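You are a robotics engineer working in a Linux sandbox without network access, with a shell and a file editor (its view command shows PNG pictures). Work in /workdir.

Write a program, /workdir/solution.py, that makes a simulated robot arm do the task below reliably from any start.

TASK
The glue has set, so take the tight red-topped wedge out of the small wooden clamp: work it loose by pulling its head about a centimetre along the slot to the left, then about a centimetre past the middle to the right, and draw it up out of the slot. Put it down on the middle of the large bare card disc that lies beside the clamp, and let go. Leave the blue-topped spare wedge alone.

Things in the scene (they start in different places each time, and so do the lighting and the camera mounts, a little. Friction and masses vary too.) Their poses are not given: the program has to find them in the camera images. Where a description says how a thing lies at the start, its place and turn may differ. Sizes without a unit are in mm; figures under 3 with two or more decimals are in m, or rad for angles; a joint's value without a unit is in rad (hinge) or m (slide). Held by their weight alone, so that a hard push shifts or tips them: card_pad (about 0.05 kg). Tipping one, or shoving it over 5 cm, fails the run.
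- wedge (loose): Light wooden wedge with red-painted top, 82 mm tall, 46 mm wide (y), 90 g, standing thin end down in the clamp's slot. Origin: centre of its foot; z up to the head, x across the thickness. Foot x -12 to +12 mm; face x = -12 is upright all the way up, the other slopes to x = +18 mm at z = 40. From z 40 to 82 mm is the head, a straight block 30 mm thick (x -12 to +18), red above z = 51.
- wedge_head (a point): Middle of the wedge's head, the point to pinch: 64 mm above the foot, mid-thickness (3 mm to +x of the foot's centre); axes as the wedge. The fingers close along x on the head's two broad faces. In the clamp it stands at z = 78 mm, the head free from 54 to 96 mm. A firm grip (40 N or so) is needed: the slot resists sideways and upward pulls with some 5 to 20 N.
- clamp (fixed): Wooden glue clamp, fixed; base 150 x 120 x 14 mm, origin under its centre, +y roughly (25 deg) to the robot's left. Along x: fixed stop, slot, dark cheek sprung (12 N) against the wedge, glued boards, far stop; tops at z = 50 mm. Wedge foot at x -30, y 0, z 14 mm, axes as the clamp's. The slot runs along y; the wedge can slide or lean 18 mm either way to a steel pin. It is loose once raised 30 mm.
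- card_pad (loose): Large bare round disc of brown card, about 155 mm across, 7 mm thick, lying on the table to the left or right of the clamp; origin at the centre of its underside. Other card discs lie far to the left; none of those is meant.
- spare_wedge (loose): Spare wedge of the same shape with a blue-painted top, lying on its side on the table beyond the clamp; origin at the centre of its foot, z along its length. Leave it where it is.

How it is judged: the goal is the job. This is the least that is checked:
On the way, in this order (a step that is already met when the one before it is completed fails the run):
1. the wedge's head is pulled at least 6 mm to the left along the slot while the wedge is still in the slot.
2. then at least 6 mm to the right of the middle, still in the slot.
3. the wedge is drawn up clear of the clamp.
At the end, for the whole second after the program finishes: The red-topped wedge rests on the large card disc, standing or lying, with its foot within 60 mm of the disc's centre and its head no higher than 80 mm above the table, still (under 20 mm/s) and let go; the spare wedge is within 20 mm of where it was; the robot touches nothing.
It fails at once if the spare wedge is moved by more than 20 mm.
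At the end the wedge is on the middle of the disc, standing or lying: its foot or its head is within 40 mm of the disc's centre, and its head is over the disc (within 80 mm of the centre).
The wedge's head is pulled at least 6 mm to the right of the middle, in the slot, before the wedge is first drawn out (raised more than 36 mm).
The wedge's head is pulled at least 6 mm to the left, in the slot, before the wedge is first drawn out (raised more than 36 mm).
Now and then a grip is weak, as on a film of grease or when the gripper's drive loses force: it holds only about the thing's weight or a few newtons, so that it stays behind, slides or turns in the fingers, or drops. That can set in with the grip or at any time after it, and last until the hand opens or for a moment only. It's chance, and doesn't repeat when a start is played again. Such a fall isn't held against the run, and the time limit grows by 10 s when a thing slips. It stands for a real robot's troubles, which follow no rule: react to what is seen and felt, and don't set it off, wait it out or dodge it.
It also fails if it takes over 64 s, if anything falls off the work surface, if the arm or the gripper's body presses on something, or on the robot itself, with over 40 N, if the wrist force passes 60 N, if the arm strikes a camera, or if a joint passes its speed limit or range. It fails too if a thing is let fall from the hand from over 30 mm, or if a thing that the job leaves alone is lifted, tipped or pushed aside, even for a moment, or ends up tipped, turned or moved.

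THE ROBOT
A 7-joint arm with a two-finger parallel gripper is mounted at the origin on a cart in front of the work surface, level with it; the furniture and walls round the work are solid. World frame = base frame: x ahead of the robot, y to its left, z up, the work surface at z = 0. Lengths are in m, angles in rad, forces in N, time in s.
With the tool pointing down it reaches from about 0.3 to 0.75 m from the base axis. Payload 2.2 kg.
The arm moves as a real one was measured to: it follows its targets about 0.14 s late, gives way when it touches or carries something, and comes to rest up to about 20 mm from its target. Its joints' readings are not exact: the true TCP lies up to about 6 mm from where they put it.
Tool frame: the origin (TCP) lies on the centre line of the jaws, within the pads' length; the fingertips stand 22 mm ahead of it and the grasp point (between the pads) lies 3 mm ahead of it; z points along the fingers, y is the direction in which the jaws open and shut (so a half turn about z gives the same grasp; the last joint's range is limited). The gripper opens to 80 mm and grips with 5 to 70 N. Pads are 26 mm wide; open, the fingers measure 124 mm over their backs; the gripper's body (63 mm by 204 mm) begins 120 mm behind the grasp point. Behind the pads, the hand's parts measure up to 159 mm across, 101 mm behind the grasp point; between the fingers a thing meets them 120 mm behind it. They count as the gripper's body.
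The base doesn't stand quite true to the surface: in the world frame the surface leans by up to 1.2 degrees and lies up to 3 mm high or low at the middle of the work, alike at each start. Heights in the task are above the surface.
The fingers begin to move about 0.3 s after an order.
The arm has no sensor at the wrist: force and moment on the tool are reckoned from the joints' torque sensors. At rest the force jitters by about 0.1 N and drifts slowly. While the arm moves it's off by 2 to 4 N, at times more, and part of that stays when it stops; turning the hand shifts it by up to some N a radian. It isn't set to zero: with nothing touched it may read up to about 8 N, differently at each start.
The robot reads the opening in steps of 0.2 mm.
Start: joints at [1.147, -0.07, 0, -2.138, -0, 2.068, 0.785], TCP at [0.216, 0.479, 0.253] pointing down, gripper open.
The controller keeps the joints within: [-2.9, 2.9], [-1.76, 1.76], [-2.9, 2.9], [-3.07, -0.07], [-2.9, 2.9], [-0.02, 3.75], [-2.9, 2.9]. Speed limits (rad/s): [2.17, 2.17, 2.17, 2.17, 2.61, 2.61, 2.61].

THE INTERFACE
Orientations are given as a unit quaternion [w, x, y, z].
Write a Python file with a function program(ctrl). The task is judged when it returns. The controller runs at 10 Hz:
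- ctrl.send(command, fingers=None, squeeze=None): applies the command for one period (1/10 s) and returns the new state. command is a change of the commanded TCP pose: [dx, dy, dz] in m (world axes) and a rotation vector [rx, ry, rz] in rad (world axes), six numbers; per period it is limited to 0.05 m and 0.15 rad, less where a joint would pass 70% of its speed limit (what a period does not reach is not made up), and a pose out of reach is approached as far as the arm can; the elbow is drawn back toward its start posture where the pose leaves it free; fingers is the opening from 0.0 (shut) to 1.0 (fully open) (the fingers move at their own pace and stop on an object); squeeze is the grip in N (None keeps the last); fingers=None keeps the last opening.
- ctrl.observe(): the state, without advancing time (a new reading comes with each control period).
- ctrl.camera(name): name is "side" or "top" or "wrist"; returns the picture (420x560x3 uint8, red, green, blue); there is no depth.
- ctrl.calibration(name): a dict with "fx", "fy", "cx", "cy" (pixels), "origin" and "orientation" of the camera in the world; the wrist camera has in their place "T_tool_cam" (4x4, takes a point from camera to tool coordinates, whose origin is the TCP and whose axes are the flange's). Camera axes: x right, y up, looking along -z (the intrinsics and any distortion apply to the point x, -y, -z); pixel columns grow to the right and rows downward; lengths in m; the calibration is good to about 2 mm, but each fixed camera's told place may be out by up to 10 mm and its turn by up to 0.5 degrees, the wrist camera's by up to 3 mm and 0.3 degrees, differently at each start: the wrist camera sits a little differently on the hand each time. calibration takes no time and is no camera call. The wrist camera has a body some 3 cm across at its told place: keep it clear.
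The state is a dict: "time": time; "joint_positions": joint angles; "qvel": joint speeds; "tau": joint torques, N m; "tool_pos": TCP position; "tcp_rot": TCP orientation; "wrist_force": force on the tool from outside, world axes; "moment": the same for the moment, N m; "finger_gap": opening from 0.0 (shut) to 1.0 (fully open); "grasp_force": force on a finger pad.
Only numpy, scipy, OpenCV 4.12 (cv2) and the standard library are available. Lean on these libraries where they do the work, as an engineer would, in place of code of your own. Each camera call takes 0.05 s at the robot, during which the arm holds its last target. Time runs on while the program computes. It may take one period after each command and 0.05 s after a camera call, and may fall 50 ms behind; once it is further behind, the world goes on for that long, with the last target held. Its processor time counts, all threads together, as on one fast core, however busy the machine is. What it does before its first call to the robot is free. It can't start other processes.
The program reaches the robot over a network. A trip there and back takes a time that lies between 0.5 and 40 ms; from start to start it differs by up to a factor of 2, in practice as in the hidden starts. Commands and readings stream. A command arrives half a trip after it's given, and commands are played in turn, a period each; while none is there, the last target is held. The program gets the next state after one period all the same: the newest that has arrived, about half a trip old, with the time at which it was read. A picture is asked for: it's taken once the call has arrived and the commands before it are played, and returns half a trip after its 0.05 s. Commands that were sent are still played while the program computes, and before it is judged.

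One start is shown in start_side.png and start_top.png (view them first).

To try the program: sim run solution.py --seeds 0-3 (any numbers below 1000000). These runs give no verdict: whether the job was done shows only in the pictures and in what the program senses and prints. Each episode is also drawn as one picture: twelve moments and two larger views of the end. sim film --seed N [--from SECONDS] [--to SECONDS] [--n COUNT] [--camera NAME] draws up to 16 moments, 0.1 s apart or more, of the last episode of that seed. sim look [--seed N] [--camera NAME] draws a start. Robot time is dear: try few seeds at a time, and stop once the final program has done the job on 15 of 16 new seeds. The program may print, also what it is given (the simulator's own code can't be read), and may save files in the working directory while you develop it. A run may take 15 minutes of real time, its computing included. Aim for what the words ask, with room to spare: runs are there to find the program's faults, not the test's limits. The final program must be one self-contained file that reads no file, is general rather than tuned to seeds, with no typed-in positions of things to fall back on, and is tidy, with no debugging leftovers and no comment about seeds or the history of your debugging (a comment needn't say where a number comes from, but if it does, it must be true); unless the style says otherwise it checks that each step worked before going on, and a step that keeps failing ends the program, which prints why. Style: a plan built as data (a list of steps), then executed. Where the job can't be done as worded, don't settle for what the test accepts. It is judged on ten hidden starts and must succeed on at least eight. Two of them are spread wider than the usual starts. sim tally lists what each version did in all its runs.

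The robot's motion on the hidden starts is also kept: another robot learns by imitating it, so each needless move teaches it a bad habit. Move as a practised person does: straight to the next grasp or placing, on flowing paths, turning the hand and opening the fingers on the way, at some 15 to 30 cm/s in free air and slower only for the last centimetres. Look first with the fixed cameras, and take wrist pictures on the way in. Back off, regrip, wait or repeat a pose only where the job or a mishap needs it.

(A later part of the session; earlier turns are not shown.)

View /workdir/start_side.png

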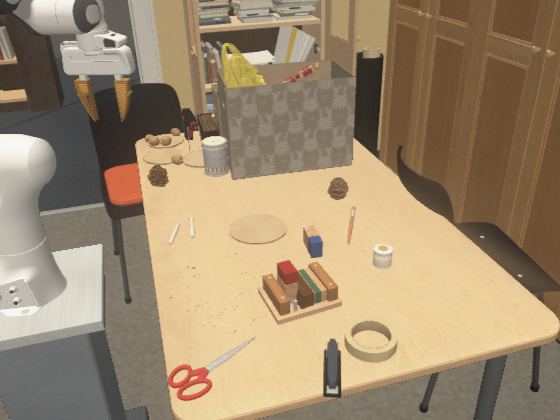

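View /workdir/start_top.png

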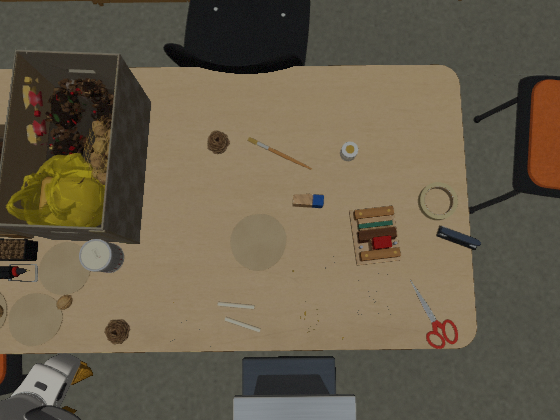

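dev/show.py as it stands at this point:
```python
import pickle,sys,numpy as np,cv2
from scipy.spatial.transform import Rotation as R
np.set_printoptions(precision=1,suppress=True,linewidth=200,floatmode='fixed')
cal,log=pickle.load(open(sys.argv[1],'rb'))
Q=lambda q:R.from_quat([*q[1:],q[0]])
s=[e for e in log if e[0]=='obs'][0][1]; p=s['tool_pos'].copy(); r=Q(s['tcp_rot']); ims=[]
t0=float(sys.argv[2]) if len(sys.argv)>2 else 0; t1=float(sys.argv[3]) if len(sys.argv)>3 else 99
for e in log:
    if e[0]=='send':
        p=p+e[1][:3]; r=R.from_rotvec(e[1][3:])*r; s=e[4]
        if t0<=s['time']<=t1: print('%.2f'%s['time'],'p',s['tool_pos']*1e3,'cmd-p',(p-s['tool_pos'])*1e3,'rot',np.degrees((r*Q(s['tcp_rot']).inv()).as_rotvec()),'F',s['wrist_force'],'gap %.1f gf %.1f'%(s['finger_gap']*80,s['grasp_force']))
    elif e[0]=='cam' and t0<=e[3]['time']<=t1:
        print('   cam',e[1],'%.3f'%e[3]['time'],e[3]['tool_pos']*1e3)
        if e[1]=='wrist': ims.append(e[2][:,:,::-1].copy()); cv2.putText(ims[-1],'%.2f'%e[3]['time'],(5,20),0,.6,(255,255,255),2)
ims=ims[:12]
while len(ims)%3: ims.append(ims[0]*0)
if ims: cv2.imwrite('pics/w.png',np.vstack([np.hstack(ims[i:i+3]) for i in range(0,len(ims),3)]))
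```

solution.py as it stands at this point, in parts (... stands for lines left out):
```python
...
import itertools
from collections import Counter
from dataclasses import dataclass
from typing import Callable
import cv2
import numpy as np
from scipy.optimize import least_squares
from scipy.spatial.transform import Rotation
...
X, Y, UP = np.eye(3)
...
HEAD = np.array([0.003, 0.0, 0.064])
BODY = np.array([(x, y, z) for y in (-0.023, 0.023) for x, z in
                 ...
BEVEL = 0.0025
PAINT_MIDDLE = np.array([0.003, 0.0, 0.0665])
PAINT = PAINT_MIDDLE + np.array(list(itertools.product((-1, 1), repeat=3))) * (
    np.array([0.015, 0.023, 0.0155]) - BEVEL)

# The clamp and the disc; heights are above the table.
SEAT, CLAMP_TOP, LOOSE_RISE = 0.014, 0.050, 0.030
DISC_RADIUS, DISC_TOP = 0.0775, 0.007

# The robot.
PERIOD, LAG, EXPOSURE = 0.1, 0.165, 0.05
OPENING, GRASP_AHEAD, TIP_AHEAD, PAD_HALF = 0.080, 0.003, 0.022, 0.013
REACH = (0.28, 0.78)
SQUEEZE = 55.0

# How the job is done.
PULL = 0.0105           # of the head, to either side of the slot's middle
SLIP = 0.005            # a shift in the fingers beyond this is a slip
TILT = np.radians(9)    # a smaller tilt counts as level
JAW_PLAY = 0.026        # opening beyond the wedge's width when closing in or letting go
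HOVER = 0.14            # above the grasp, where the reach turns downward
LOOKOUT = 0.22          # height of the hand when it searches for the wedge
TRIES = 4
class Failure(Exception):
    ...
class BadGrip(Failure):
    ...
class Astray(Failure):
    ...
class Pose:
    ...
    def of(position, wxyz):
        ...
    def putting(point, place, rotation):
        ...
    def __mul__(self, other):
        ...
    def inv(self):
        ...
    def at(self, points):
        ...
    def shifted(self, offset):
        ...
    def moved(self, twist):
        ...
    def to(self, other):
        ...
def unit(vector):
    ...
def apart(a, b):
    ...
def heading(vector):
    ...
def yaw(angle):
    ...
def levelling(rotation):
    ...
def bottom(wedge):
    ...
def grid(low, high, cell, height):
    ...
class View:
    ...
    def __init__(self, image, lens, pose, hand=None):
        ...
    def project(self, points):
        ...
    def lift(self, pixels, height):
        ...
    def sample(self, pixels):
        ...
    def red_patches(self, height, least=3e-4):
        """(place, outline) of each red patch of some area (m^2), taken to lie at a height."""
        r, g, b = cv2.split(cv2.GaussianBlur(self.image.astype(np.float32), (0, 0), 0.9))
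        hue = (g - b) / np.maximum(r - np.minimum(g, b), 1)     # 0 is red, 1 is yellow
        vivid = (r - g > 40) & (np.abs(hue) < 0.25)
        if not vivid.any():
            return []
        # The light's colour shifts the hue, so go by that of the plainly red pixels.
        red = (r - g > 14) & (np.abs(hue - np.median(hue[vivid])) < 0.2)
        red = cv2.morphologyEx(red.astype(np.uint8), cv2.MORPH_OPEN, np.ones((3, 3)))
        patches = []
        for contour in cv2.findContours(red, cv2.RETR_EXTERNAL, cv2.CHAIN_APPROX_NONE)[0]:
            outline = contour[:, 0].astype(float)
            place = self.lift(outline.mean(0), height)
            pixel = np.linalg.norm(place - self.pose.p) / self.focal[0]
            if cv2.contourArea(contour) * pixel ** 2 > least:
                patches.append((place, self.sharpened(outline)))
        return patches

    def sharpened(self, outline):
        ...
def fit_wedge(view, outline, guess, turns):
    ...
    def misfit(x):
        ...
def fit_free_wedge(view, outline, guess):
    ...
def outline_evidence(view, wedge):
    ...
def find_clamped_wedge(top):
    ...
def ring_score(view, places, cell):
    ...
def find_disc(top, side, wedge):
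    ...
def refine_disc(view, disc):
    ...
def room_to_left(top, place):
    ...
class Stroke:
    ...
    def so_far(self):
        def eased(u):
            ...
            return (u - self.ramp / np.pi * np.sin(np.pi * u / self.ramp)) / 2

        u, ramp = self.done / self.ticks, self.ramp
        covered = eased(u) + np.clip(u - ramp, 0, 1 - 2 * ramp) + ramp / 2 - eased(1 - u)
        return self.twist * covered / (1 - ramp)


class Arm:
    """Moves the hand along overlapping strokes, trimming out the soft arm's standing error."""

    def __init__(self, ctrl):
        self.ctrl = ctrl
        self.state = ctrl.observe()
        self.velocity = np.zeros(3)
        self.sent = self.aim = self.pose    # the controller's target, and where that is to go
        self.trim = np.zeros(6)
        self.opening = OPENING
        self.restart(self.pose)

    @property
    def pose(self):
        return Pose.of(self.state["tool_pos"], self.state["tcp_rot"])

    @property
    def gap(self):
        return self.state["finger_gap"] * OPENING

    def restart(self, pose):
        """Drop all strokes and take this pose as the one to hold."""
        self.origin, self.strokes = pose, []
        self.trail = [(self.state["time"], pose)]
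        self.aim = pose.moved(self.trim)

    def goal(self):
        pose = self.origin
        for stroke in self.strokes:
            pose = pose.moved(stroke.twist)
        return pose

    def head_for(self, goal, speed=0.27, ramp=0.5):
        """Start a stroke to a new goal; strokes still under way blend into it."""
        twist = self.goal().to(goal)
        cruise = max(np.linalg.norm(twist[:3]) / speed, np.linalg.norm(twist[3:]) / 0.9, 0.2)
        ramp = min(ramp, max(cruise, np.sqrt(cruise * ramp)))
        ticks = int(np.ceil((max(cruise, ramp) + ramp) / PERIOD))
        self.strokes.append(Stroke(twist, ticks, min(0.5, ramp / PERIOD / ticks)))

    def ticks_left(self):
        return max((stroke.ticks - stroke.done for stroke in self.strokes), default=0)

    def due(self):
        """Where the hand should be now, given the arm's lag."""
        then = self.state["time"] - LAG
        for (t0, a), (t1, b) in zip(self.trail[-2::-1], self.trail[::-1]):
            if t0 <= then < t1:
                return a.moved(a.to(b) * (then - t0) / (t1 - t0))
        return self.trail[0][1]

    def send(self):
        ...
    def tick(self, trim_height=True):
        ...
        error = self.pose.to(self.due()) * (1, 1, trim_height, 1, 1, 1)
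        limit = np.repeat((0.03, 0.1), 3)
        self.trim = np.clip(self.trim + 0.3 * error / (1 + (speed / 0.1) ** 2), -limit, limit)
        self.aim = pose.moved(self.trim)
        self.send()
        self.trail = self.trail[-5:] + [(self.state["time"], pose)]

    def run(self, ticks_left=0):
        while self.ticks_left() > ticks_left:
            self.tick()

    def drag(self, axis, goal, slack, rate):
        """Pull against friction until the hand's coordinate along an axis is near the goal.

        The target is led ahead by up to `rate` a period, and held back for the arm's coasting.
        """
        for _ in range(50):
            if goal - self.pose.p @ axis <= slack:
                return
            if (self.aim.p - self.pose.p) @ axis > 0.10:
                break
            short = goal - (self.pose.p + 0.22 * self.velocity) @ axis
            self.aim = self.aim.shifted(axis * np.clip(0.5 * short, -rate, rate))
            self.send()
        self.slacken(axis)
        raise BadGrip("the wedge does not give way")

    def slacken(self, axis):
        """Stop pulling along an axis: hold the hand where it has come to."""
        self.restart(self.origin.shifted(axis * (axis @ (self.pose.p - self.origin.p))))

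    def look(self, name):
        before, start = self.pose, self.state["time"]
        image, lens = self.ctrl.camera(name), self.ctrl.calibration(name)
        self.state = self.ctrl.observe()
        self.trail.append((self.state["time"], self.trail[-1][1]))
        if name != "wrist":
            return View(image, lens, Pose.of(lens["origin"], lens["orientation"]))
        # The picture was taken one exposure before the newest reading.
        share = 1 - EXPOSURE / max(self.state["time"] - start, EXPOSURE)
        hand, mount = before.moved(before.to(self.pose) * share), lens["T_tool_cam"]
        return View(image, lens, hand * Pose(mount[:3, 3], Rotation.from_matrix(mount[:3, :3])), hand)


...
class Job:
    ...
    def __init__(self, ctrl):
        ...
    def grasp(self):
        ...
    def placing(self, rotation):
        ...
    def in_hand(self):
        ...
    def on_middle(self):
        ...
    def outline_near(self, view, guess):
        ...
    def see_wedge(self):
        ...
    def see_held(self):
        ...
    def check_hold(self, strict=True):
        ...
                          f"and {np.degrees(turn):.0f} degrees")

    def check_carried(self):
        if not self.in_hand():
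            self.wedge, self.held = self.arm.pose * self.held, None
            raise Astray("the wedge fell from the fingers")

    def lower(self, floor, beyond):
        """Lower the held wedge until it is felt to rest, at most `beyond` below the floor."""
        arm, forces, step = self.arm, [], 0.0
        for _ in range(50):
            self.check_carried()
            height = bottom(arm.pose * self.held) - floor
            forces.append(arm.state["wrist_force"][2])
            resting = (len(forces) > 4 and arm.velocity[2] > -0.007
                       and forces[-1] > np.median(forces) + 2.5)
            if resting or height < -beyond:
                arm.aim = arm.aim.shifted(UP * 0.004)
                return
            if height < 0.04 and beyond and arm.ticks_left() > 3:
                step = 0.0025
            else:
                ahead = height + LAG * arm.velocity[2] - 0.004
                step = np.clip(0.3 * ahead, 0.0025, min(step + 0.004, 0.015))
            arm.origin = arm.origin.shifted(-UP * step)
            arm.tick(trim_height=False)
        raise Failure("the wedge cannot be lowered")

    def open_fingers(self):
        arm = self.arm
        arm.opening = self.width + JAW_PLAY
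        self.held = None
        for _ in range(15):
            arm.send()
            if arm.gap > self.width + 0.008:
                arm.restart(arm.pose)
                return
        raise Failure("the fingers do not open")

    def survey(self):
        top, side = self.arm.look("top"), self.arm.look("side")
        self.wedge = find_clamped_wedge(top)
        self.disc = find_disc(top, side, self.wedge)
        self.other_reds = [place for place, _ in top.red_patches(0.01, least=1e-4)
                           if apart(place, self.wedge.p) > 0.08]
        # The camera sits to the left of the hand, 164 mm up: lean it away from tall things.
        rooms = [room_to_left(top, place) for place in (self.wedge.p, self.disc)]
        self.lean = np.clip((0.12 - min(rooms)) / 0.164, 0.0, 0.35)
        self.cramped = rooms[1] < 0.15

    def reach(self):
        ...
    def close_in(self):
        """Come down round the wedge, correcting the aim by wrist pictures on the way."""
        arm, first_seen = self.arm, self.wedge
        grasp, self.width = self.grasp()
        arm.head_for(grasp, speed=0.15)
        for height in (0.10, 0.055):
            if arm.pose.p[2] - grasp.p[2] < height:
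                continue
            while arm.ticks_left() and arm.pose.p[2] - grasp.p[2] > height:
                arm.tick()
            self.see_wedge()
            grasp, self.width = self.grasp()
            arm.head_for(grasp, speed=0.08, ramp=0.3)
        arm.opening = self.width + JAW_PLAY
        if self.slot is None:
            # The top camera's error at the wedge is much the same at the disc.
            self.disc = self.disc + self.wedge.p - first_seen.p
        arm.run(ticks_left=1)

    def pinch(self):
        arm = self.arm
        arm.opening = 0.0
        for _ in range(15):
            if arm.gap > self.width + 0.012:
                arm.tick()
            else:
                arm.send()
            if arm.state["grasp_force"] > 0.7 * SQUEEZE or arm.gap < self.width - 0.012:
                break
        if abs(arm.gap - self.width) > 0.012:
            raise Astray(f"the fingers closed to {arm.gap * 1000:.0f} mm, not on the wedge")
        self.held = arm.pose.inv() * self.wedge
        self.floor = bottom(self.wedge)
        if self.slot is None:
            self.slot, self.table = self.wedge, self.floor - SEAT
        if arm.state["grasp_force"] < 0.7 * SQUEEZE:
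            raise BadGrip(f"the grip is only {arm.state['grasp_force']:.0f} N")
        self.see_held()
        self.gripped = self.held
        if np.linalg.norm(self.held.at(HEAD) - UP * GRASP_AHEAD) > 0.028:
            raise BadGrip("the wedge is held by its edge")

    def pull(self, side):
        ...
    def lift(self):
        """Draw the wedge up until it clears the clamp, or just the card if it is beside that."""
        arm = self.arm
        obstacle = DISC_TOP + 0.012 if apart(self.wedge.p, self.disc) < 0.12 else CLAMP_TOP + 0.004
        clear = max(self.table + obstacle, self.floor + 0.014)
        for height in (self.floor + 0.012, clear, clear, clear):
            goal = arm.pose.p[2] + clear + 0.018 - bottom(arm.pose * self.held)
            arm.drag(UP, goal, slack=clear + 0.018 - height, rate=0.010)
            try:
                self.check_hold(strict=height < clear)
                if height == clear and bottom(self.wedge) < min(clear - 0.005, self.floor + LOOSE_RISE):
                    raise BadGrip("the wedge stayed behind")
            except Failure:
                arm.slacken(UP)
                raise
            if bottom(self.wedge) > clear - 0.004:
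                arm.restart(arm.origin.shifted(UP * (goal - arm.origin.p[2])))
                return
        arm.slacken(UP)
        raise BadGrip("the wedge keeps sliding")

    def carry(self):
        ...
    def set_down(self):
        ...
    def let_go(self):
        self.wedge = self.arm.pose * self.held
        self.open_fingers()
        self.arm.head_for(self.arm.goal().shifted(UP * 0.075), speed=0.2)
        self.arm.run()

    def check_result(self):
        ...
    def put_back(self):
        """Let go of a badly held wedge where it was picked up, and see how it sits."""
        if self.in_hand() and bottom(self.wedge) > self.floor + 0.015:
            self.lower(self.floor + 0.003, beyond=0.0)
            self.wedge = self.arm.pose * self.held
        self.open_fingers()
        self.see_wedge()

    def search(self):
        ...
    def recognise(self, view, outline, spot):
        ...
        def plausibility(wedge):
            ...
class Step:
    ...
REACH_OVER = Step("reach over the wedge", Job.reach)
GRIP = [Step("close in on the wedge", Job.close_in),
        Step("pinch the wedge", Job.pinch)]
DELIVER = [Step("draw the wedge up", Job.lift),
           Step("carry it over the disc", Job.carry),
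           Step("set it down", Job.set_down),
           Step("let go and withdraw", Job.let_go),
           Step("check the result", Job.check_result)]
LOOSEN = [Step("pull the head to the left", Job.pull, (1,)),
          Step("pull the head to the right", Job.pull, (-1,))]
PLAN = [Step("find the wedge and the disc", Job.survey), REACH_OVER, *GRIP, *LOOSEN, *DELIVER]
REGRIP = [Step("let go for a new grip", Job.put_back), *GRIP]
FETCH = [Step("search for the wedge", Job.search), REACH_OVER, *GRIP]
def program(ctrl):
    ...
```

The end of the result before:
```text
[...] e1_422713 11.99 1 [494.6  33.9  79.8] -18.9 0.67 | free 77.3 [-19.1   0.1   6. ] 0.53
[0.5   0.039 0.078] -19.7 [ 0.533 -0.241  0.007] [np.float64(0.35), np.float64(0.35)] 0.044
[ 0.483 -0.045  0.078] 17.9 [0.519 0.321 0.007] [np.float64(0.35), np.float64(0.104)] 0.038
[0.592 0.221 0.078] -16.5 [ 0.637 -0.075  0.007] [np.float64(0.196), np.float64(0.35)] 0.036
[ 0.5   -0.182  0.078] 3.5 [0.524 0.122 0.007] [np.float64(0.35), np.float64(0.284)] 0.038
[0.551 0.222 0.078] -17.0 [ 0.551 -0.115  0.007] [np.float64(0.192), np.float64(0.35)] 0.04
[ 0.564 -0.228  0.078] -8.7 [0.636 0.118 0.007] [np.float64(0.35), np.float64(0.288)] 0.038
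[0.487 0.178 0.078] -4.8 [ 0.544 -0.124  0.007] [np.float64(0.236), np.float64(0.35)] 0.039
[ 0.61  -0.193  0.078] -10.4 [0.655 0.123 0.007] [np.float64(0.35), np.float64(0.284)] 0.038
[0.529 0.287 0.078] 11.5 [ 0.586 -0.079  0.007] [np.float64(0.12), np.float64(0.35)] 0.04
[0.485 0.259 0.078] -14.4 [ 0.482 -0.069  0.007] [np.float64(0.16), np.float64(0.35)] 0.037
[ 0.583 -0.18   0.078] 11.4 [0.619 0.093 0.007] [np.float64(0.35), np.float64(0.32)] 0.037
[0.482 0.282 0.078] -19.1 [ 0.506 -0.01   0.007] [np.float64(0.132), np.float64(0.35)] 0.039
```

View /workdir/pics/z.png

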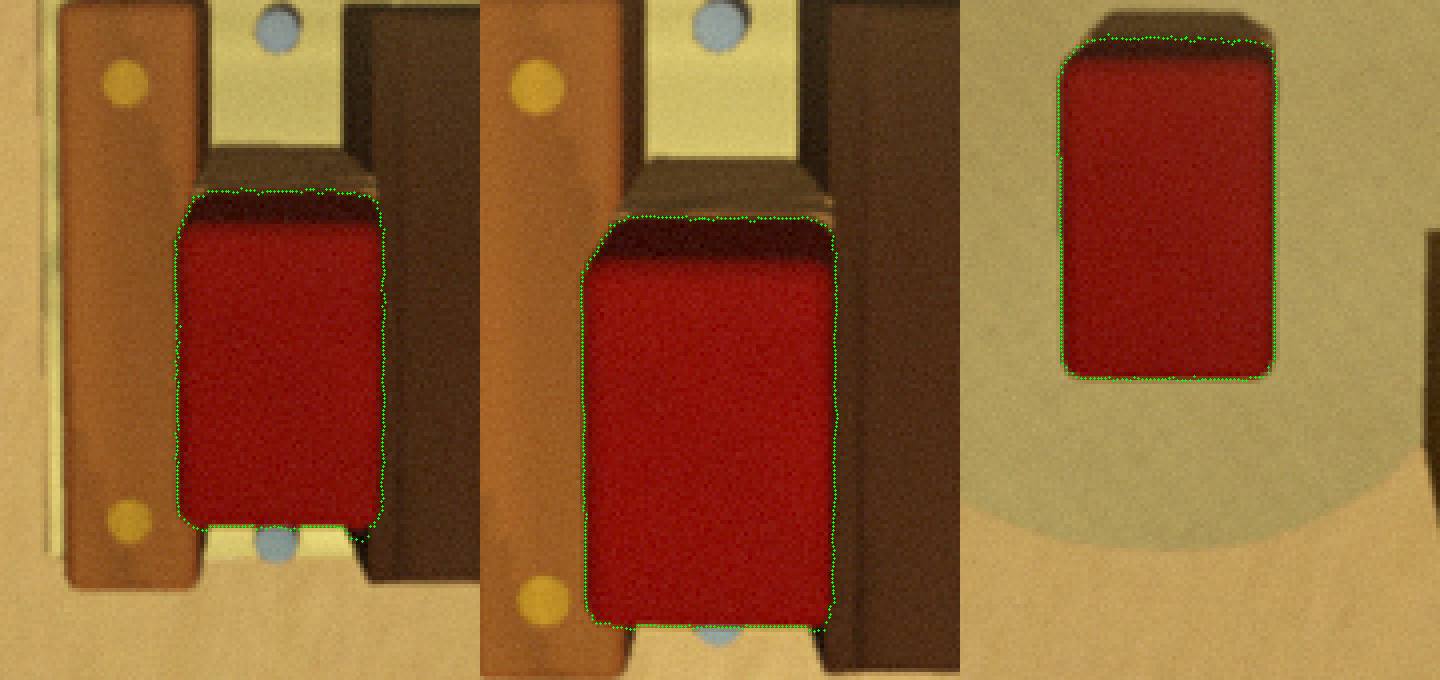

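```bash
cd /workdir; cat > dev/ed.py <<'E'
s=open('/workdir/solution.py').read()
def rep(a,b):
    global s
    assert s.count(a)==1,(s.count(a),a); s=s.replace(a,b)
def between(a,b,new):
    global s
    i=s.index(a);j=s.index(b,i);s=s[:i]+new+s[j:]
def save(): open('/workdir/solution.py','w').write(s)
E
cat > dev/ed1.py <<'E'
from ed import *
rep("(np.abs(hue) < 0.25)","(np.abs(hue) < 0.2)")
rep("np.abs(hue - np.median(hue[vivid])) < 0.2","np.abs(hue - min(np.median(hue[vivid]), 0.12)) < 0.2")
rep("PERIOD, LAG, EXPOSURE = 0.1, 0.165, 0.05","PERIOD, EXPOSURE = 0.1, 0.05\nOMEGA, ZETA = 7.5, 0.58     # the hand follows its target like a damped spring")
between('class Arm:','    def goal(self)','''class Arm:
    """Moves the hand along overlapping strokes, trimming out the soft arm's standing error."""

    def __init__(self, ctrl):
        self.ctrl = ctrl
        self.state = ctrl.observe()
        self.velocity = np.zeros(3)
        self.opening = OPENING
        self.sent = self.pose               # the controller's target
        self.aim = self.pose                # where that target is to go
        self.origin = self.pose             # where the strokes start from
        self.strokes = []
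        self.wanted = self.pose             # how far they have come
        self.due = self.pose.p, np.zeros(3)  # place and velocity of a faultless, lagging arm
        self.trim = np.zeros(3)

    @property
    def pose(self):
        return Pose.of(self.state["tool_pos"], self.state["tcp_rot"])

    @property
    def gap(self):
        return self.state["finger_gap"] * OPENING

    def restart(self, position):
        """Drop all strokes and hold this position."""
        self.origin = self.wanted = Pose(position, self.wanted.r)
        self.strokes, self.due = [], (self.pose.p, self.velocity)
        self.aim = self.wanted.shifted(self.trim)

''')
between('    def due(self)','    def run(self','''    def update(self, state, was_wanted):
        """Take in a new reading, and advance the faultless arm to its time."""
        place, velocity = self.due
        dt = (state["time"] - self.state["time"]) / 10
        for target in np.linspace(was_wanted.p, self.wanted.p, 10):
            velocity = velocity + dt * OMEGA * (OMEGA * (target - place) - 2 * ZETA * velocity)
            place = place + dt * velocity
        self.state, self.due = state, (place, velocity)

    def send(self, was_wanted=None):
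        """Run one period with the target moved toward the aim."""
        twist = self.sent.to(self.aim)
        twist /= max(1, np.linalg.norm(twist[:3]) / 0.04, np.linalg.norm(twist[3:]) / 0.12)
        state = self.ctrl.send(twist, fingers=self.opening / OPENING, squeeze=SQUEEZE)
        self.sent = self.sent.moved(twist)
        self.velocity = (state["tool_pos"] - self.state["tool_pos"]) / max(
            state["time"] - self.state["time"], PERIOD)
        self.update(state, was_wanted or self.wanted)

    def tick(self, trim_axes=(1, 1, 1)):
        """Follow the strokes for one period."""
        was_wanted, self.wanted = self.wanted, self.origin
        for stroke in self.strokes:
            stroke.done = min(stroke.done + 1, stroke.ticks)
            self.wanted = self.wanted.moved(stroke.so_far())
        if not self.ticks_left():
            self.origin, self.strokes = self.wanted, []
        error = self.due[0] - self.pose.p
        error = (error - np.clip(error, -0.001, 0.001)) * trim_axes
        gain = 0.3 / (1 + (np.linalg.norm(self.velocity) / 0.15) ** 2)
        self.trim = np.clip(self.trim + gain * error, -0.025, 0.025)
        self.aim = self.wanted.shifted(self.trim)
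        self.send(was_wanted)

''')
between('    def drag(self','    def look(self','''    def drag(self, axis, goal, slack, rate):
        """Pull against friction until the hand's coordinate along an axis is near the goal.

        The target is led ahead by up to `rate` a period, and held back for the arm's coasting.
        """
        for _ in range(50):
            if goal - self.pose.p @ axis <= slack:
                return
            if (self.aim.p - self.pose.p) @ axis > 0.10:
                break
            speed = self.velocity @ axis
            lead = 0.5 * (goal - self.pose.p @ axis - 0.22 * speed)
            lead = np.clip(lead, 0.003 if speed < 0.01 else -rate, rate)
            drift = self.pose.p - self.origin.p
            self.aim = self.aim.shifted(axis * lead - 0.2 * (drift - axis * (drift @ axis)))
            self.send()
        self.slacken(axis)
        raise BadGrip("the wedge does not give way")

    def slacken(self, axis):
        """Stop pulling along an axis: hold the hand where it has come to."""
        self.restart(self.origin.p + axis * (axis @ (self.pose.p - self.origin.p)))

''')
rep('''        self.state = self.ctrl.observe()
        self.trail.append((self.state["time"], self.trail[-1][1]))
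''','''        self.update(self.ctrl.observe(), self.wanted)
''')
between('    def lower(self','    def survey','''    def lower(self, floor, beyond):
        """Lower the held wedge until it is felt to rest, at most `beyond` below the floor."""
        arm, forces, step = self.arm, [], 0.0
        for _ in range(50):
            self.check_carried()
            height = bottom(arm.pose * self.held) - floor
            forces.append(arm.state["wrist_force"][2])
            resting = (len(forces) > 4 and arm.velocity[2] > -0.012
                       and forces[-1] > np.median(forces) + 2.5)
            if resting or height < -beyond:
                arm.aim = arm.aim.shifted(UP * 0.005)
                return
            to_go = bottom(arm.wanted * self.held) - floor
            step = np.clip(0.27 * to_go, 0.0035, min(step + 0.004, 0.014))
            arm.origin = arm.origin.shifted(-UP * step)
            arm.tick(trim_axes=(1, 1, height > 0.025))
        raise Failure("the wedge cannot be lowered")

    def open_fingers(self, until_play):
        arm = self.arm
        arm.opening, self.held = self.width + JAW_PLAY, None
        for _ in range(15):
            arm.send()
            if arm.gap > self.width + until_play:
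                arm.restart(arm.pose.p)
                return
        raise Failure("the fingers do not open")

''')
rep("for height in (0.10, 0.055):","for height in (0.125, 0.06):")
rep("arm.run(ticks_left=1)","arm.run(ticks_left=3)")
rep('''            if arm.gap > self.width + 0.012:
                arm.tick()
            else:
                arm.send()
''','''            arm.tick(trim_axes=np.full(3, arm.gap > self.width + 0.016))
''')
rep('''        self.held = arm.pose.inv() * self.wedge
''','''        arm.restart(arm.pose.p)
        self.held = arm.pose.inv() * self.wedge
''')
rep("arm.restart(arm.origin.shifted(UP * (goal - arm.origin.p[2])))","arm.restart(np.r_[arm.origin.p[:2], goal])")
rep('''        self.open_fingers()
        self.arm.head_for(self.arm.goal().shifted(UP * 0.075), speed=0.2)''','''        self.open_fingers(until_play=0.001)
        self.arm.head_for(self.arm.goal().shifted(UP * 0.075), speed=0.2, ramp=0.4)''')
rep('''        self.open_fingers()
        self.see_wedge()''','''        self.open_fingers(until_play=0.008)
        self.see_wedge()''')
rep('''            self.open_fingers()
        arm.opening, self.held = OPENING, None
        arm.restart(arm.trail[-1][1])
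        rotation, spot = levelling(arm.pose.r) * arm.pose.r, arm.goal().p''','''            self.open_fingers(until_play=0.008)
        arm.opening, self.held = OPENING, None
        arm.restart(arm.wanted.p)
        rotation, spot = levelling(arm.wanted.r) * arm.wanted.r, arm.wanted.p''')
save()
E
python3 dev/ed1.py; sim run dev/w.py --seeds 2,3,118 | grep -v "^seed.*drawn"
```

```text
seed 2: ran (11.93 s, 0.07 s of it while the program computed)
  peaks (forces smoothed over 0.04 s; joint_speed as a share of its limit): {'wrist_N': 7.64, 'joint_speed': 0.24}
  printed:
    0.00 find the wedge and the disc
    0.14 reach over the wedge lean 0
    1.81 close in on the wedge
       2.48 see_wedge [584.3 215.4  79.5] ypr [-16.9   0.    0. ] 
       2.96 see_wedge [584.2 215.2  80. ] ypr [-16.7   0.    0. ] 
    3.16 pinch the wedge
       3.93 see_held [584.5 215.2  80.9] ypr [-16.8   0.   -1. ] slot[0.3 0.1 0.9] held[-1.9 -0.1 -0.2] 
    3.93 pull the head to the left
       4.71 see_held [587.7 226.1  81. ] ypr [-16.7  -0.2  -1. ] slot[ 0.2 11.5  1. ] held[-2.  -0.  -0.2] 
    4.71 pull the head to the right
       5.89 see_held [582.3 206.4  81.6] ypr [-17.1  -0.    0.7] slot[ 0.7 -8.9  1.5] held[-1.9 -0.  -0.2] 
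    5.89 draw the wedge up
       6.47 see_held [583.7 209.7  97.5] ypr [-16.6   0.3   0.1] slot[ 1.1 -5.4 17.4] held[-1.9  0.  -0.2] 
       6.76 see_held [584.3 212.2 125. ] ypr [-16.5   0.1   1.2] slot[ 0.9 -2.8 44.9] held[-2. -0.  0.] 
    6.76 carry it over the disc
       8.14 see_held [619.  -39.1 137.9] ypr [-17.3  -0.6  -0.3] slot[ 106.6 -233.5   57.9] held[-1.9 -0.  -0. ] 
       disc [631.3 -82.    9. ] by [ 2. -2.  0.] 0.45
    8.14 set it down
    9.34 let go and withdraw
    10.54 check the result
       10.62 see_wedge [634.9 -83.2  75.7] ypr [-17.   0.   0.] slot[ 134.5 -271.1   -4.3] 
       disc [629.3 -80.    9. ] by [-2.  2.  0.] 0.45
    Done after 10.6 s: the wedge is on the disc, its foot 4 mm from the centre.
    saved /workdir/data/w_407214.pkl
seed 3: ran (13.56 s, 0.06 s of it while the program computed)
  peaks (forces smoothed over 0.04 s; joint_speed as a share of its limit): {'wrist_N': 12.85, 'joint_speed': 0.36}
  printed:
    0.00 find the wedge and the disc
    0.14 reach over the wedge lean 0
    2.80 close in on the wedge
       3.48 see_wedge [ 498.6 -174.4   83. ] ypr [2.5 0.  0. ] 
       3.97 see_wedge [ 498.7 -173.9   83.6] ypr [3.1 0.  0. ] 
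    4.17 pinch the wedge
       4.95 see_held [ 500.  -174.4   85.9] ypr [ 3.1 -0.  -1.1] slot[ 1.2 -0.5  2.3] held[ 0.5 -0.3 -3.4] 
    4.95 pull the head to the left
       5.83 see_held [ 499.7 -162.6   85.9] ypr [ 3.3 -0.2 -1. ] slot[ 1.6 11.2  2.3] held[ 0.4 -0.3 -3.4] 
    5.83 pull the head to the right
       7.22 see_held [ 500.2 -183.2   86.5] ypr [ 3.1 -0.9  0.1] slot[ 0.9 -9.3  2.9] held[ 0.4 -0.3 -3.3] 
    7.22 draw the wedge up
       7.90 see_held [ 501.  -182.2  108.8] ypr [ 3.5 -0.2 -0.7] slot[ 1.8 -8.3 25.2] held[ 0.6 -0.1 -3.5] 
       8.08 see_held [ 503.8 -182.5  128.8] ypr [ 3.7 -0.8  0.4] slot[ 4.6 -8.8 45.2] held[ 0.3 -0.2 -3.1] 
    8.08 carry it over the disc
       9.57 see_held [513.8  85.8 142.5] ypr [ 3.9 -0.9 -0.1] slot[ 29.3 258.5  58.9] held[ 0.5 -0.2 -3.4] 
       disc [526.7 131.9  12.6] by [4. 2. 0.] 0.41
    9.57 set it down
    10.97 let go and withdraw
    12.17 check the result
       12.25 see_wedge [530.6 134.5  72.8] ypr [4.3 0.  0. ] slot[ 48.6 306.2 -10.8] 
       disc [526.7 131.9  12.6] by [0. 0. 0.] 0.34
    Done after 12.2 s: the wedge is on the disc, its foot 3 mm from the centre.
    saved /workdir/data/w_422023.pkl
seed 118: ran (13.62 s, 0.06 s of it while the program computed)
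  peaks (forces smoothed over 0.04 s; joint_speed as a share of its limit): {'wrist_N': 13.01, 'joint_speed': 0.34}
  printed:
    0.00 find the wedge and the disc
    0.13 reach over the wedge lean 8
    2.49 close in on the wedge
       3.16 see_wedge [540.8 -71.9  83.5] ypr [-12.3   0.    0. ] 
       3.63 see_wedge [541.2 -72.8  82.5] ypr [-12.   0.   0.] 
    3.83 pinch the wedge
       4.60 see_held [542.1 -72.7  83.2] ypr [-12.    0.   -1.1] slot[0.9 0.2 0.7] held[ 0.8 -1.5 -1.1] 
    4.60 pull the head to the left
       5.37 see_held [544.5 -63.3  83.5] ypr [-11.7  -0.   -1.5] slot[1.3 9.9 1.1] held[ 0.7 -1.4 -1.5] 
    5.37 pull the head to the right
       6.94 see_held [540.9 -82.7  84.5] ypr [-12.1  -0.1   1.2] slot[ 1.8 -9.8  2.1] held[ 1.  -1.4 -1.3] 
    6.94 draw the wedge up
       7.61 see_held [541.  -81.5 106.2] ypr [-11.6  -0.1  -0.3] slot[ 1.7 -8.6 23.8] held[ 0.8 -1.4 -1.1] 
       7.78 see_held [543.7 -81.2 127. ] ypr [-11.4  -0.7  -0. ] slot[ 4.2 -7.8 44.6] held[ 0.8 -1.4 -1.1] 
    7.78 carry it over the disc
       9.55 see_held [581.6 259.7 143.3] ypr [-11.3  -0.8   0.5] slot[-29.8 333.5  60.9] held[ 0.6 -1.3 -0.8] 
       disc [594.3 312.9  11.5] by [2. 0. 0.] 0.49
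    9.55 set it down
    11.05 let go and withdraw
    12.25 check the result
       12.32 see_wedge [597.2 313.9  70.8] ypr [-11.5   0.    0. ] slot[-25.8 389.9 -11.7] 
       disc [592.3 314.9  11.5] by [-2.  2.  0.] 0.38
    Done after 12.3 s: the wedge is on the disc, its foot 2 mm from the centre.
    saved /workdir/data/w_414395.pkl
3 run
```

```bash
cd /workdir; python3 dev/show.py data/w_422023.pkl 2.7; sim film --seed 118 --from 9.5 --to 12.3 --n 8 --camera side;  sim tally
```

```bash
cd /workdir; ls -t pics | head -5
```

```text
2.70 p [424.7 -33.1 232.6] cmd-p [ 28.8 -44.5  -4.2] rot [-1.4  0.4  2.1] F [ 0.0  0.7 -1.3] gap 80.0 gf 0.0
2.80 p [435.8 -59.3 231.3] cmd-p [ 29.1 -42.9  -4.3] rot [-0.9  0.5  1.9] F [-0.0 -0.9  0.6] gap 80.0 gf 0.0
2.90 p [446.7 -83.5 229.8] cmd-p [ 29.5 -43.1  -4.6] rot [-0.8  0.5  1.8] F [1.0 0.4 0.0] gap 80.0 gf 0.0
3.00 p [ 457.6 -107.0  228.1] cmd-p [ 29.4 -43.3  -7.3] rot [-0.8  0.5  1.8] F [-0.2  0.2 -0.4] gap 80.0 gf 0.0
3.10 p [ 468.7 -129.9  225.7] cmd-p [ 27.5 -39.7 -13.0] rot [-0.9  0.5  1.6] F [ 0.3 -0.7  1.1] gap 80.0 gf 0.0
3.20 p [ 479.1 -151.1  220.8] cmd-p [ 23.0 -30.8 -20.0] rot [-0.9  0.6  1.3] F [1.4 0.4 1.4] gap 80.0 gf 0.0
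3.30 p [ 487.8 -168.4  211.9] cmd-p [ 17.2 -18.8 -25.3] rot [-0.7  0.6  0.9] F [ 0.7 -0.6  1.0] gap 80.0 gf 0.0
3.40 p [ 493.9 -180.5  198.8] cmd-p [ 12.1  -7.6 -26.6] rot [-0.4  0.3  0.6] F [-0.2 -1.7  1.1] gap 80.0 gf 0.0
   cam wrist 3.483 [ 496.9 -185.5  185.8]
3.58 p [ 498.2 -187.5  172.5] cmd-p [  8.1  -0.3 -14.1] rot [ 0.4 -0.6  0.3] F [-0.5  0.7 -0.6] gap 80.0 gf 0.0
3.68 p [ 500.5 -186.8  163.2] cmd-p [  5.8   1.1 -17.5] rot [ 0.6 -0.8  0.0] F [-0.3 -0.9 -0.2] gap 80.0 gf 0.0
3.78 p [ 503.2 -185.5  154.6] cmd-p [  2.5   2.9 -21.0] rot [ 0.6 -0.7 -0.2] F [ 0.7 -0.4  1.6] gap 80.0 gf 0.0
3.88 p [ 504.4 -183.6  144.2] cmd-p [  0.6   3.5 -23.8] rot [ 0.6 -0.7 -0.3] F [0.7 0.5 1.3] gap 80.0 gf 0.0
   cam wrist 3.967 [ 504.2 -181.7  134.2]
4.07 p [ 502.9 -180.4  123.9] cmd-p [  1.1   1.5 -17.3] rot [ 0.7 -0.9  0.0] F [-0.2  0.1  1.2] gap 80.0 gf 0.0
4.17 p [ 502.7 -179.2  115.1] cmd-p [  0.7   1.3 -19.8] rot [ 0.7 -0.8  0.3] F [1.0 0.6 1.3] gap 80.0 gf 0.0
4.27 p [ 502.2 -178.0  105.5] cmd-p [  0.5   1.2 -17.4] rot [ 0.6 -0.7  0.4] F [1.2 0.7 0.3] gap 80.0 gf 0.0
4.37 p [ 501.2 -177.2   95.9] cmd-p [  1.0   1.3 -11.1] rot [ 0.7 -0.8  0.4] F [-0.3 -0.6  1.2] gap 76.1 gf 0.0
4.47 p [ 500.2 -176.8   88.5] cmd-p [ 1.7  1.4 -4.3] rot [ 0.7 -1.0  0.3] F [-0.4  0.1  0.9] gap 66.9 gf 0.0
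4.57 p [ 500.0 -176.1   84.5] cmd-p [ 1.8  1.2 -0.4] rot [ 0.7 -1.1  0.2] F [-0.2  0.1  0.7] gap 57.0 gf 0.0
4.67 p [ 500.3 -175.4   83.5] cmd-p [1.3 0.8 0.7] rot [ 0.6 -1.0  0.2] F [0.0 0.8 1.0] gap 47.1 gf 0.0
4.77 p [ 500.7 -174.9   83.0] cmd-p [0.8 0.5 1.2] rot [ 0.4 -0.9  0.2] F [-0.7  0.8  1.2] gap 37.1 gf 0.0
4.87 p [ 500.3 -174.9   82.4] cmd-p [1.2 0.4 1.8] rot [ 0.3 -0.9  0.3] F [-1.5  4.5  4.5] gap 27.9 gf 55.0
   cam wrist 4.950 [ 500.4 -174.9   82.5]
5.05 p [ 500.4 -174.8   82.5] cmd-p [ 2.3  4.9 -2.5] rot [ 0.0 -0.8  0.4] F [-4.2  0.3  6.9] gap 27.9 gf 54.9
5.15 p [ 500.4 -174.7   82.5] cmd-p [ 1.9 10.1 -2.5] rot [-0.1 -0.8  0.4] F [-5.1 -1.9  8.1] gap 27.9 gf 54.9
5.25 p [ 500.5 -174.6   82.5] cmd-p [ 1.6 15.3 -2.5] rot [-0.1 -0.8  0.4] F [-5.6 -3.1  7.9] gap 27.9 gf 54.9
5.35 p [ 500.5 -174.4   82.5] cmd-p [ 1.2 20.4 -2.5] rot [-0.1 -0.8  0.2] F [-5.3 -4.8  8.0] gap 27.9 gf 54.9
5.45 p [ 500.5 -174.1   82.5] cmd-p [ 0.8 25.2 -2.6] rot [ 0.1 -0.8  0.1] F [-5.0 -7.0  8.7] gap 27.9 gf 54.9
5.55 p [ 500.4 -172.4   82.5] cmd-p [ 0.6 28.3 -2.6] rot [ 0.2 -0.7  0.1] F [-4.7 -7.6  8.2] gap 27.9 gf 54.9
5.65 p [ 500.2 -168.4   82.5] cmd-p [ 0.6 26.7 -2.6] rot [ 0.2 -0.8  0.1] F [-4.2 -7.4  7.6] gap 27.9 gf 54.9
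5.75 p [ 500.0 -163.9   82.5] cmd-p [ 0.9 20.1 -2.6] rot [ 0.2 -0.8  0.1] F [-4.0 -7.3  8.7] gap 27.9 gf 54.9
   cam wrist 5.833 [ 499.9 -161.7   82.4]
5.93 p [ 499.7 -161.7   82.4] cmd-p [ 2.8 -6.5 -2.4] rot [ 0.1 -0.7  0.2] F [-2.8 -2.0  8.2] gap 27.9 gf 54.9
6.03 p [ 499.6 -162.2   82.4] cmd-p [  3.2 -12.1  -2.4] rot [-0.0 -0.7  0.2] F [-2.5  4.4  8.3] gap 27.9 gf 54.9
6.13 p [ 499.6 -162.7   82.6] cmd-p [  3.5 -17.6  -2.5] rot [-0.1 -0.6  0.2] F [-3.0  7.6  8.9] gap 27.9 gf 54.9
6.23 p [ 499.7 -163.6   82.7] cmd-p [  3.8 -22.6  -2.7] rot [-0.3 -0.6  0.2] F [-3.4  8.5  9.8] gap 27.9 gf 54.9
6.33 p [ 499.5 -166.1   82.9] cmd-p [  4.3 -26.1  -3.0] rot [-0.4 -0.5  0.1] F [2.2 7.5 0.8] gap 27.9 gf 54.9
6.43 p [ 499.7 -170.8   83.3] cmd-p [  4.5 -27.4  -3.5] rot [-0.4 -0.4  0.1] F [0.9 7.0 2.0] gap 27.9 gf 54.9
6.53 p [ 500.0 -176.9   83.4] cmd-p [  4.4 -23.1  -3.8] rot [-0.4 -0.2  0.1] F [0.4 8.0 3.3] gap 27.9 gf 54.9
6.63 p [ 500.3 -181.9   83.2] cmd-p [  4.0 -15.4  -3.8] rot [-0.4 -0.2  0.2] F [1.2 8.2 3.5] gap 27.9 gf 54.9
6.73 p [ 500.4 -183.0   83.1] cmd-p [  3.7 -10.2  -3.8] rot [-0.4 -0.1  0.2] F [-2.9  6.4  8.5] gap 27.8 gf 54.9
6.83 p [ 500.4 -183.0   83.1] cmd-p [ 3.7 -9.8 -3.9] rot [-0.5 -0.1  0.3] F [-4.4  6.1 10.6] gap 27.8 gf 54.9
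6.93 p [ 500.4 -183.0   83.1] cmd-p [  3.9 -12.7  -4.1] rot [-0.6 -0.1  0.3] F [-4.3  6.3 10.5] gap 27.8 gf 54.9
7.03 p [ 500.5 -183.2   83.1] cmd-p [  4.1 -15.6  -4.2] rot [-0.6 -0.1  0.3] F [-4.1  6.6  9.6] gap 27.8 gf 54.9
7.13 p [ 500.5 -183.5   83.2] cmd-p [  4.3 -18.3  -4.5] rot [-0.7 -0.1  0.4] F [-3.4  6.9  8.3] gap 27.8 gf 54.9
   cam wrist 7.217 [ 500.5 -183.8   83.3]
7.32 p [ 500.5 -183.8   83.3] cmd-p [ 3.0 -0.5  6.7] rot [-0.9 -0.1  0.4] F [-3.4  3.8  6.2] gap 27.8 gf 54.9
7.42 p [ 500.5 -183.6   83.4] cmd-p [ 3.1 -0.7 16.6] rot [-0.8 -0.1  0.2] F [-2.6  0.6  0.9] gap 27.8 gf 54.9
7.52 p [ 500.6 -183.6   83.6] cmd-p [ 3.0 -0.7 26.4] rot [-0.7 -0.2  0.0] F [-1.2 -0.1 -5.2] gap 27.9 gf 55.0
7.62 p [ 500.8 -183.4   85.6] cmd-p [ 2.9 -1.0 34.5] rot [-0.7 -0.4  0.0] F [-1.4 -0.2 -5.1] gap 27.9 gf 55.0
7.72 p [ 501.0 -183.0   91.7] cmd-p [ 2.7 -1.4 38.4] rot [-0.8 -0.7 -0.0] F [-1.5  0.2 -4.9] gap 27.9 gf 55.0
7.82 p [ 501.1 -182.7  101.4] cmd-p [ 2.5 -1.9 38.6] rot [-0.9 -0.8 -0.0] F [-1.4  0.1 -4.7] gap 27.8 gf 55.0
   cam wrist 7.900 [ 501.1 -182.6  111.0]
8.00 p [ 502.9 -182.8  122.6] cmd-p [ 0.6 -2.0 20.3] rot [-0.9 -0.4 -0.2] F [-0.8  0.6 -1.7] gap 27.8 gf 54.9
   cam wrist 8.083 [ 505.7 -182.7  130.2]
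8.18 p [ 507.3 -182.2  134.6] cmd-p [-3.7 -1.3  1.4] rot [-0.8  0.5 -0.4] F [ 0.2 -0.8 -1.6] gap 27.8 gf 54.9
8.28 p [ 507.3 -181.2  134.4] cmd-p [-3.5  3.3  2.3] rot [-0.9  0.5 -0.5] F [ 0.5 -0.5 -2.0] gap 27.8 gf 54.9
8.38 p [ 507.6 -178.4  133.8] cmd-p [-3.5 13.4  4.9] rot [-0.9  0.5 -0.5] F [ 0.5 -1.8 -1.2] gap 27.8 gf 54.9
8.48 p [ 509.0 -171.3  132.9] cmd-p [-4.5 26.9  7.9] rot [-0.9  0.3 -0.4] F [-0.5 -1.0 -1.5] gap 27.8 gf 54.9
8.58 p [ 511.4 -157.8  131.6] cmd-p [-6.4 38.6 10.8] rot [-1.0  0.1 -0.3] F [ 1.4 -1.1 -2.0] gap 27.8 gf 54.9
8.68 p [ 514.0 -136.8  130.9] cmd-p [-8.3 43.8 12.6] rot [-1.1 -0.1 -0.3] F [ 0.3 -1.0 -0.8] gap 27.8 gf 54.9
8.78 p [ 516.2 -109.9  131.6] cmd-p [-9.3 43.2 12.6] rot [-1.2 -0.2 -0.3] F [ 0.1 -1.0 -1.1] gap 27.8 gf 54.9
8.88 p [517.6 -80.7 133.1] cmd-p [-9.3 40.0 11.4] rot [-1.2 -0.3 -0.4] F [ 0.6 -0.7 -0.9] gap 27.8 gf 54.9
8.98 p [518.2 -51.8 134.8] cmd-p [-8.3 37.3  9.9] rot [-1.3 -0.3 -0.5] F [ 1.9 -1.0 -1.0] gap 27.8 gf 54.9
9.08 p [518.3 -24.3 136.2] cmd-p [-6.8 35.9  8.8] rot [-1.3 -0.3 -0.5] F [ 0.4  0.8 -0.9] gap 27.8 gf 54.9
9.18 p [518.6   1.9 136.8] cmd-p [-5.3 35.7  8.2] rot [-1.3 -0.3 -0.5] F [ 0.9 -0.1 -1.3] gap 27.8 gf 54.9
9.28 p [517.9  27.6 136.9] cmd-p [-2.7 36.0  8.1] rot [-1.3 -0.3 -0.5] F [ 0.6  0.4 -1.1] gap 27.8 gf 54.9
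9.38 p [516.0  53.0 137.1] cmd-p [ 1.2 35.9  8.0] rot [-1.3 -0.4 -0.5] F [ 0.2 -0.2 -1.7] gap 27.8 gf 54.9
9.48 p [514.3  77.8 138.3] cmd-p [ 4.7 31.7  6.8] rot [-1.2 -0.3 -0.5] F [ 0.6 -0.9 -0.2] gap 27.8 gf 54.9
   cam wrist 9.567 [513.7  96.8 140.3]
9.67 p [513.4 112.5 142.3] cmd-p [ 7.3 10.1 -1.3] rot [-1.2  0.2 -0.7] F [ 0.6  0.9 -0.5] gap 27.8 gf 54.9
9.77 p [513.6 120.4 142.1] cmd-p [ 9.4  8.0 -9.5] rot [-1.1  0.3 -0.6] F [0.7 0.0 0.5] gap 27.8 gf 54.9
9.87 p [513.7 125.0 138.2] cmd-p [ 12.8   4.9 -18.8] rot [-1.0 -0.0 -0.5] F [-0.1  0.3 -0.1] gap 27.8 gf 54.9
9.97 p [515.0 127.9 129.8] cmd-p [ 15.4   3.4 -23.0] rot [-0.9 -0.3 -0.5] F [-0.3 -0.2  1.0] gap 27.8 gf 54.9
10.07 p [517.7 129.7 117.8] cmd-p [ 15.8   2.9 -20.3] rot [-0.9 -0.4 -0.5] F [-0.0  1.2 -1.4] gap 27.8 gf 54.9
10.17 p [520.9 131.1 104.7] cmd-p [ 14.7   2.3 -14.0] rot [-0.9 -0.6 -0.5] F [0.7 0.1 0.0] gap 27.8 gf 54.9
10.27 p [523.9 132.1  93.4] cmd-p [12.8  1.5 -7.4] rot [-1.0 -0.8 -0.5] F [ 0.6 -1.2 -1.5] gap 27.8 gf 54.9
10.37 p [526.5 132.8  85.4] cmd-p [11.1  0.8 -2.8] rot [-1.0 -1.0 -0.5] F [-1.1  0.1 -1.7] gap 27.8 gf 54.9
10.47 p [528.4 133.2  80.5] cmd-p [ 9.6  0.4 -1.5] rot [-1.1 -1.0 -0.4] F [-1.6  0.6 -0.6] gap 27.8 gf 54.9
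10.57 p [529.6 133.4  77.6] cmd-p [ 8.5  0.2 -2.1] rot [-1.0 -1.0 -0.4] F [-0.4  1.1 -0.5] gap 27.8 gf 54.9
10.67 p [530.1 133.5  75.5] cmd-p [ 8.0  0.0 -3.4] rot [-1.0 -1.0 -0.4] F [ 0.3  0.2 -0.7] gap 27.8 gf 54.9
10.77 p [530.4 133.5  73.2] cmd-p [ 7.6 -0.1 -4.6] rot [-1.0 -0.9 -0.4] F [ 0.5 -0.0 -0.6] gap 27.8 gf 54.9
10.87 p [530.9 133.7  71.1] cmd-p [ 7.2 -0.4 -6.0] rot [-1.0 -0.9 -0.4] F [-0.2 -0.5  4.9] gap 27.8 gf 55.0
10.97 p [531.4 134.0  71.1] cmd-p [ 6.5 -0.8 -9.5] rot [-1.0 -0.8 -0.5] F [-1.1  0.8  5.1] gap 27.8 gf 55.0
11.07 p [531.8 134.0  71.0] cmd-p [ 6.2 -0.8 -4.5] rot [-0.9 -0.7 -0.5] F [-1.1  0.6  5.6] gap 27.8 gf 55.0
11.17 p [531.8 134.0  71.0] cmd-p [ 6.1 -0.8 -4.5] rot [-0.9 -0.7 -0.5] F [-0.9  0.8  5.1] gap 27.8 gf 55.0
11.27 p [531.8 134.1  71.0] cmd-p [ 6.1 -0.9 -4.5] rot [-0.9 -0.7 -0.5] F [-1.5  0.6  5.1] gap 27.8 gf 55.0
11.37 p [531.9 134.0  70.9] cmd-p [ 6.0 -0.9 -4.4] rot [-0.8 -0.6 -0.5] F [-0.0  0.7  1.3] gap 31.8 gf 0.0
11.47 p [531.9 133.4  69.8] cmd-p [8.5 1.6 2.7] rot [-0.8 -0.7 -0.5] F [-0.2  0.8 -0.4] gap 41.0 gf 0.0
11.57 p [532.8 133.2  70.0] cmd-p [7.6 1.8 8.5] rot [-0.7 -0.6 -0.5] F [-1.3  0.9 -0.6] gap 50.8 gf 0.0
11.67 p [535.9 134.2  72.3] cmd-p [ 4.5  0.8 19.4] rot [-0.8 -0.3 -0.5] F [-0.5  0.2 -1.0] gap 55.4 gf 0.0
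11.77 p [539.5 135.3  76.7] cmd-p [ 0.1 -0.3 33.1] rot [-0.8 -0.1 -0.6] F [-0.5 -0.6 -1.4] gap 55.9 gf 0.0
11.87 p [542.0 135.8  86.3] cmd-p [-4.2 -0.9 42.5] rot [-0.7 -0.2 -0.6] F [ 1.5  0.6 -2.6] gap 56.1 gf 0.0
11.97 p [543.5 135.7 102.3] cmd-p [-7.6 -1.0 41.6] rot [-0.5 -0.2 -0.6] F [ 1.4 -0.3 -0.7] gap 56.1 gf 0.0
12.07 p [543.6 135.3 121.3] cmd-p [-9.1 -0.6 30.0] rot [-0.4 -0.0 -0.7] F [ 0.7 -1.0 -0.9] gap 56.1 gf 0.0
12.17 p [542.2 134.7 137.7] cmd-p [-9.0 -0.1 15.3] rot [-0.2  0.2 -0.7] F [ 1.2  0.4 -0.1] gap 56.1 gf 0.0
   cam wrist 12.250 [541.2 134.5 146.8]
picture: /workdir/pics/part_0_118.png
version 1, dev/snap.py: 12 runs, on seeds 0-11; peak wrist force 0 N, highest fall 0 mm, largest shift of a thing to be left alone 0 mm
version 2, dev/e1.py: 1 runs, on seeds 0; peak wrist force 2 N, highest fall 0 mm, largest shift of a thing to be left alone 0 mm
version 3, dev/e2.py: 1 runs, on seeds 0; peak wrist force 10 N, highest fall 0 mm, largest shift of a thing to be left alone 0 mm
version 4, dev/w.py: 6 runs, on seeds 0-3,8,118; peak wrist force 13 N, highest fall 0 mm, largest shift of a thing to be left alone 0 mm
The program as it stands hasn't run.
```

```text
part_0_118.png
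w.png
film_20_118.png
film_20_3.png
film_20_2.png
```

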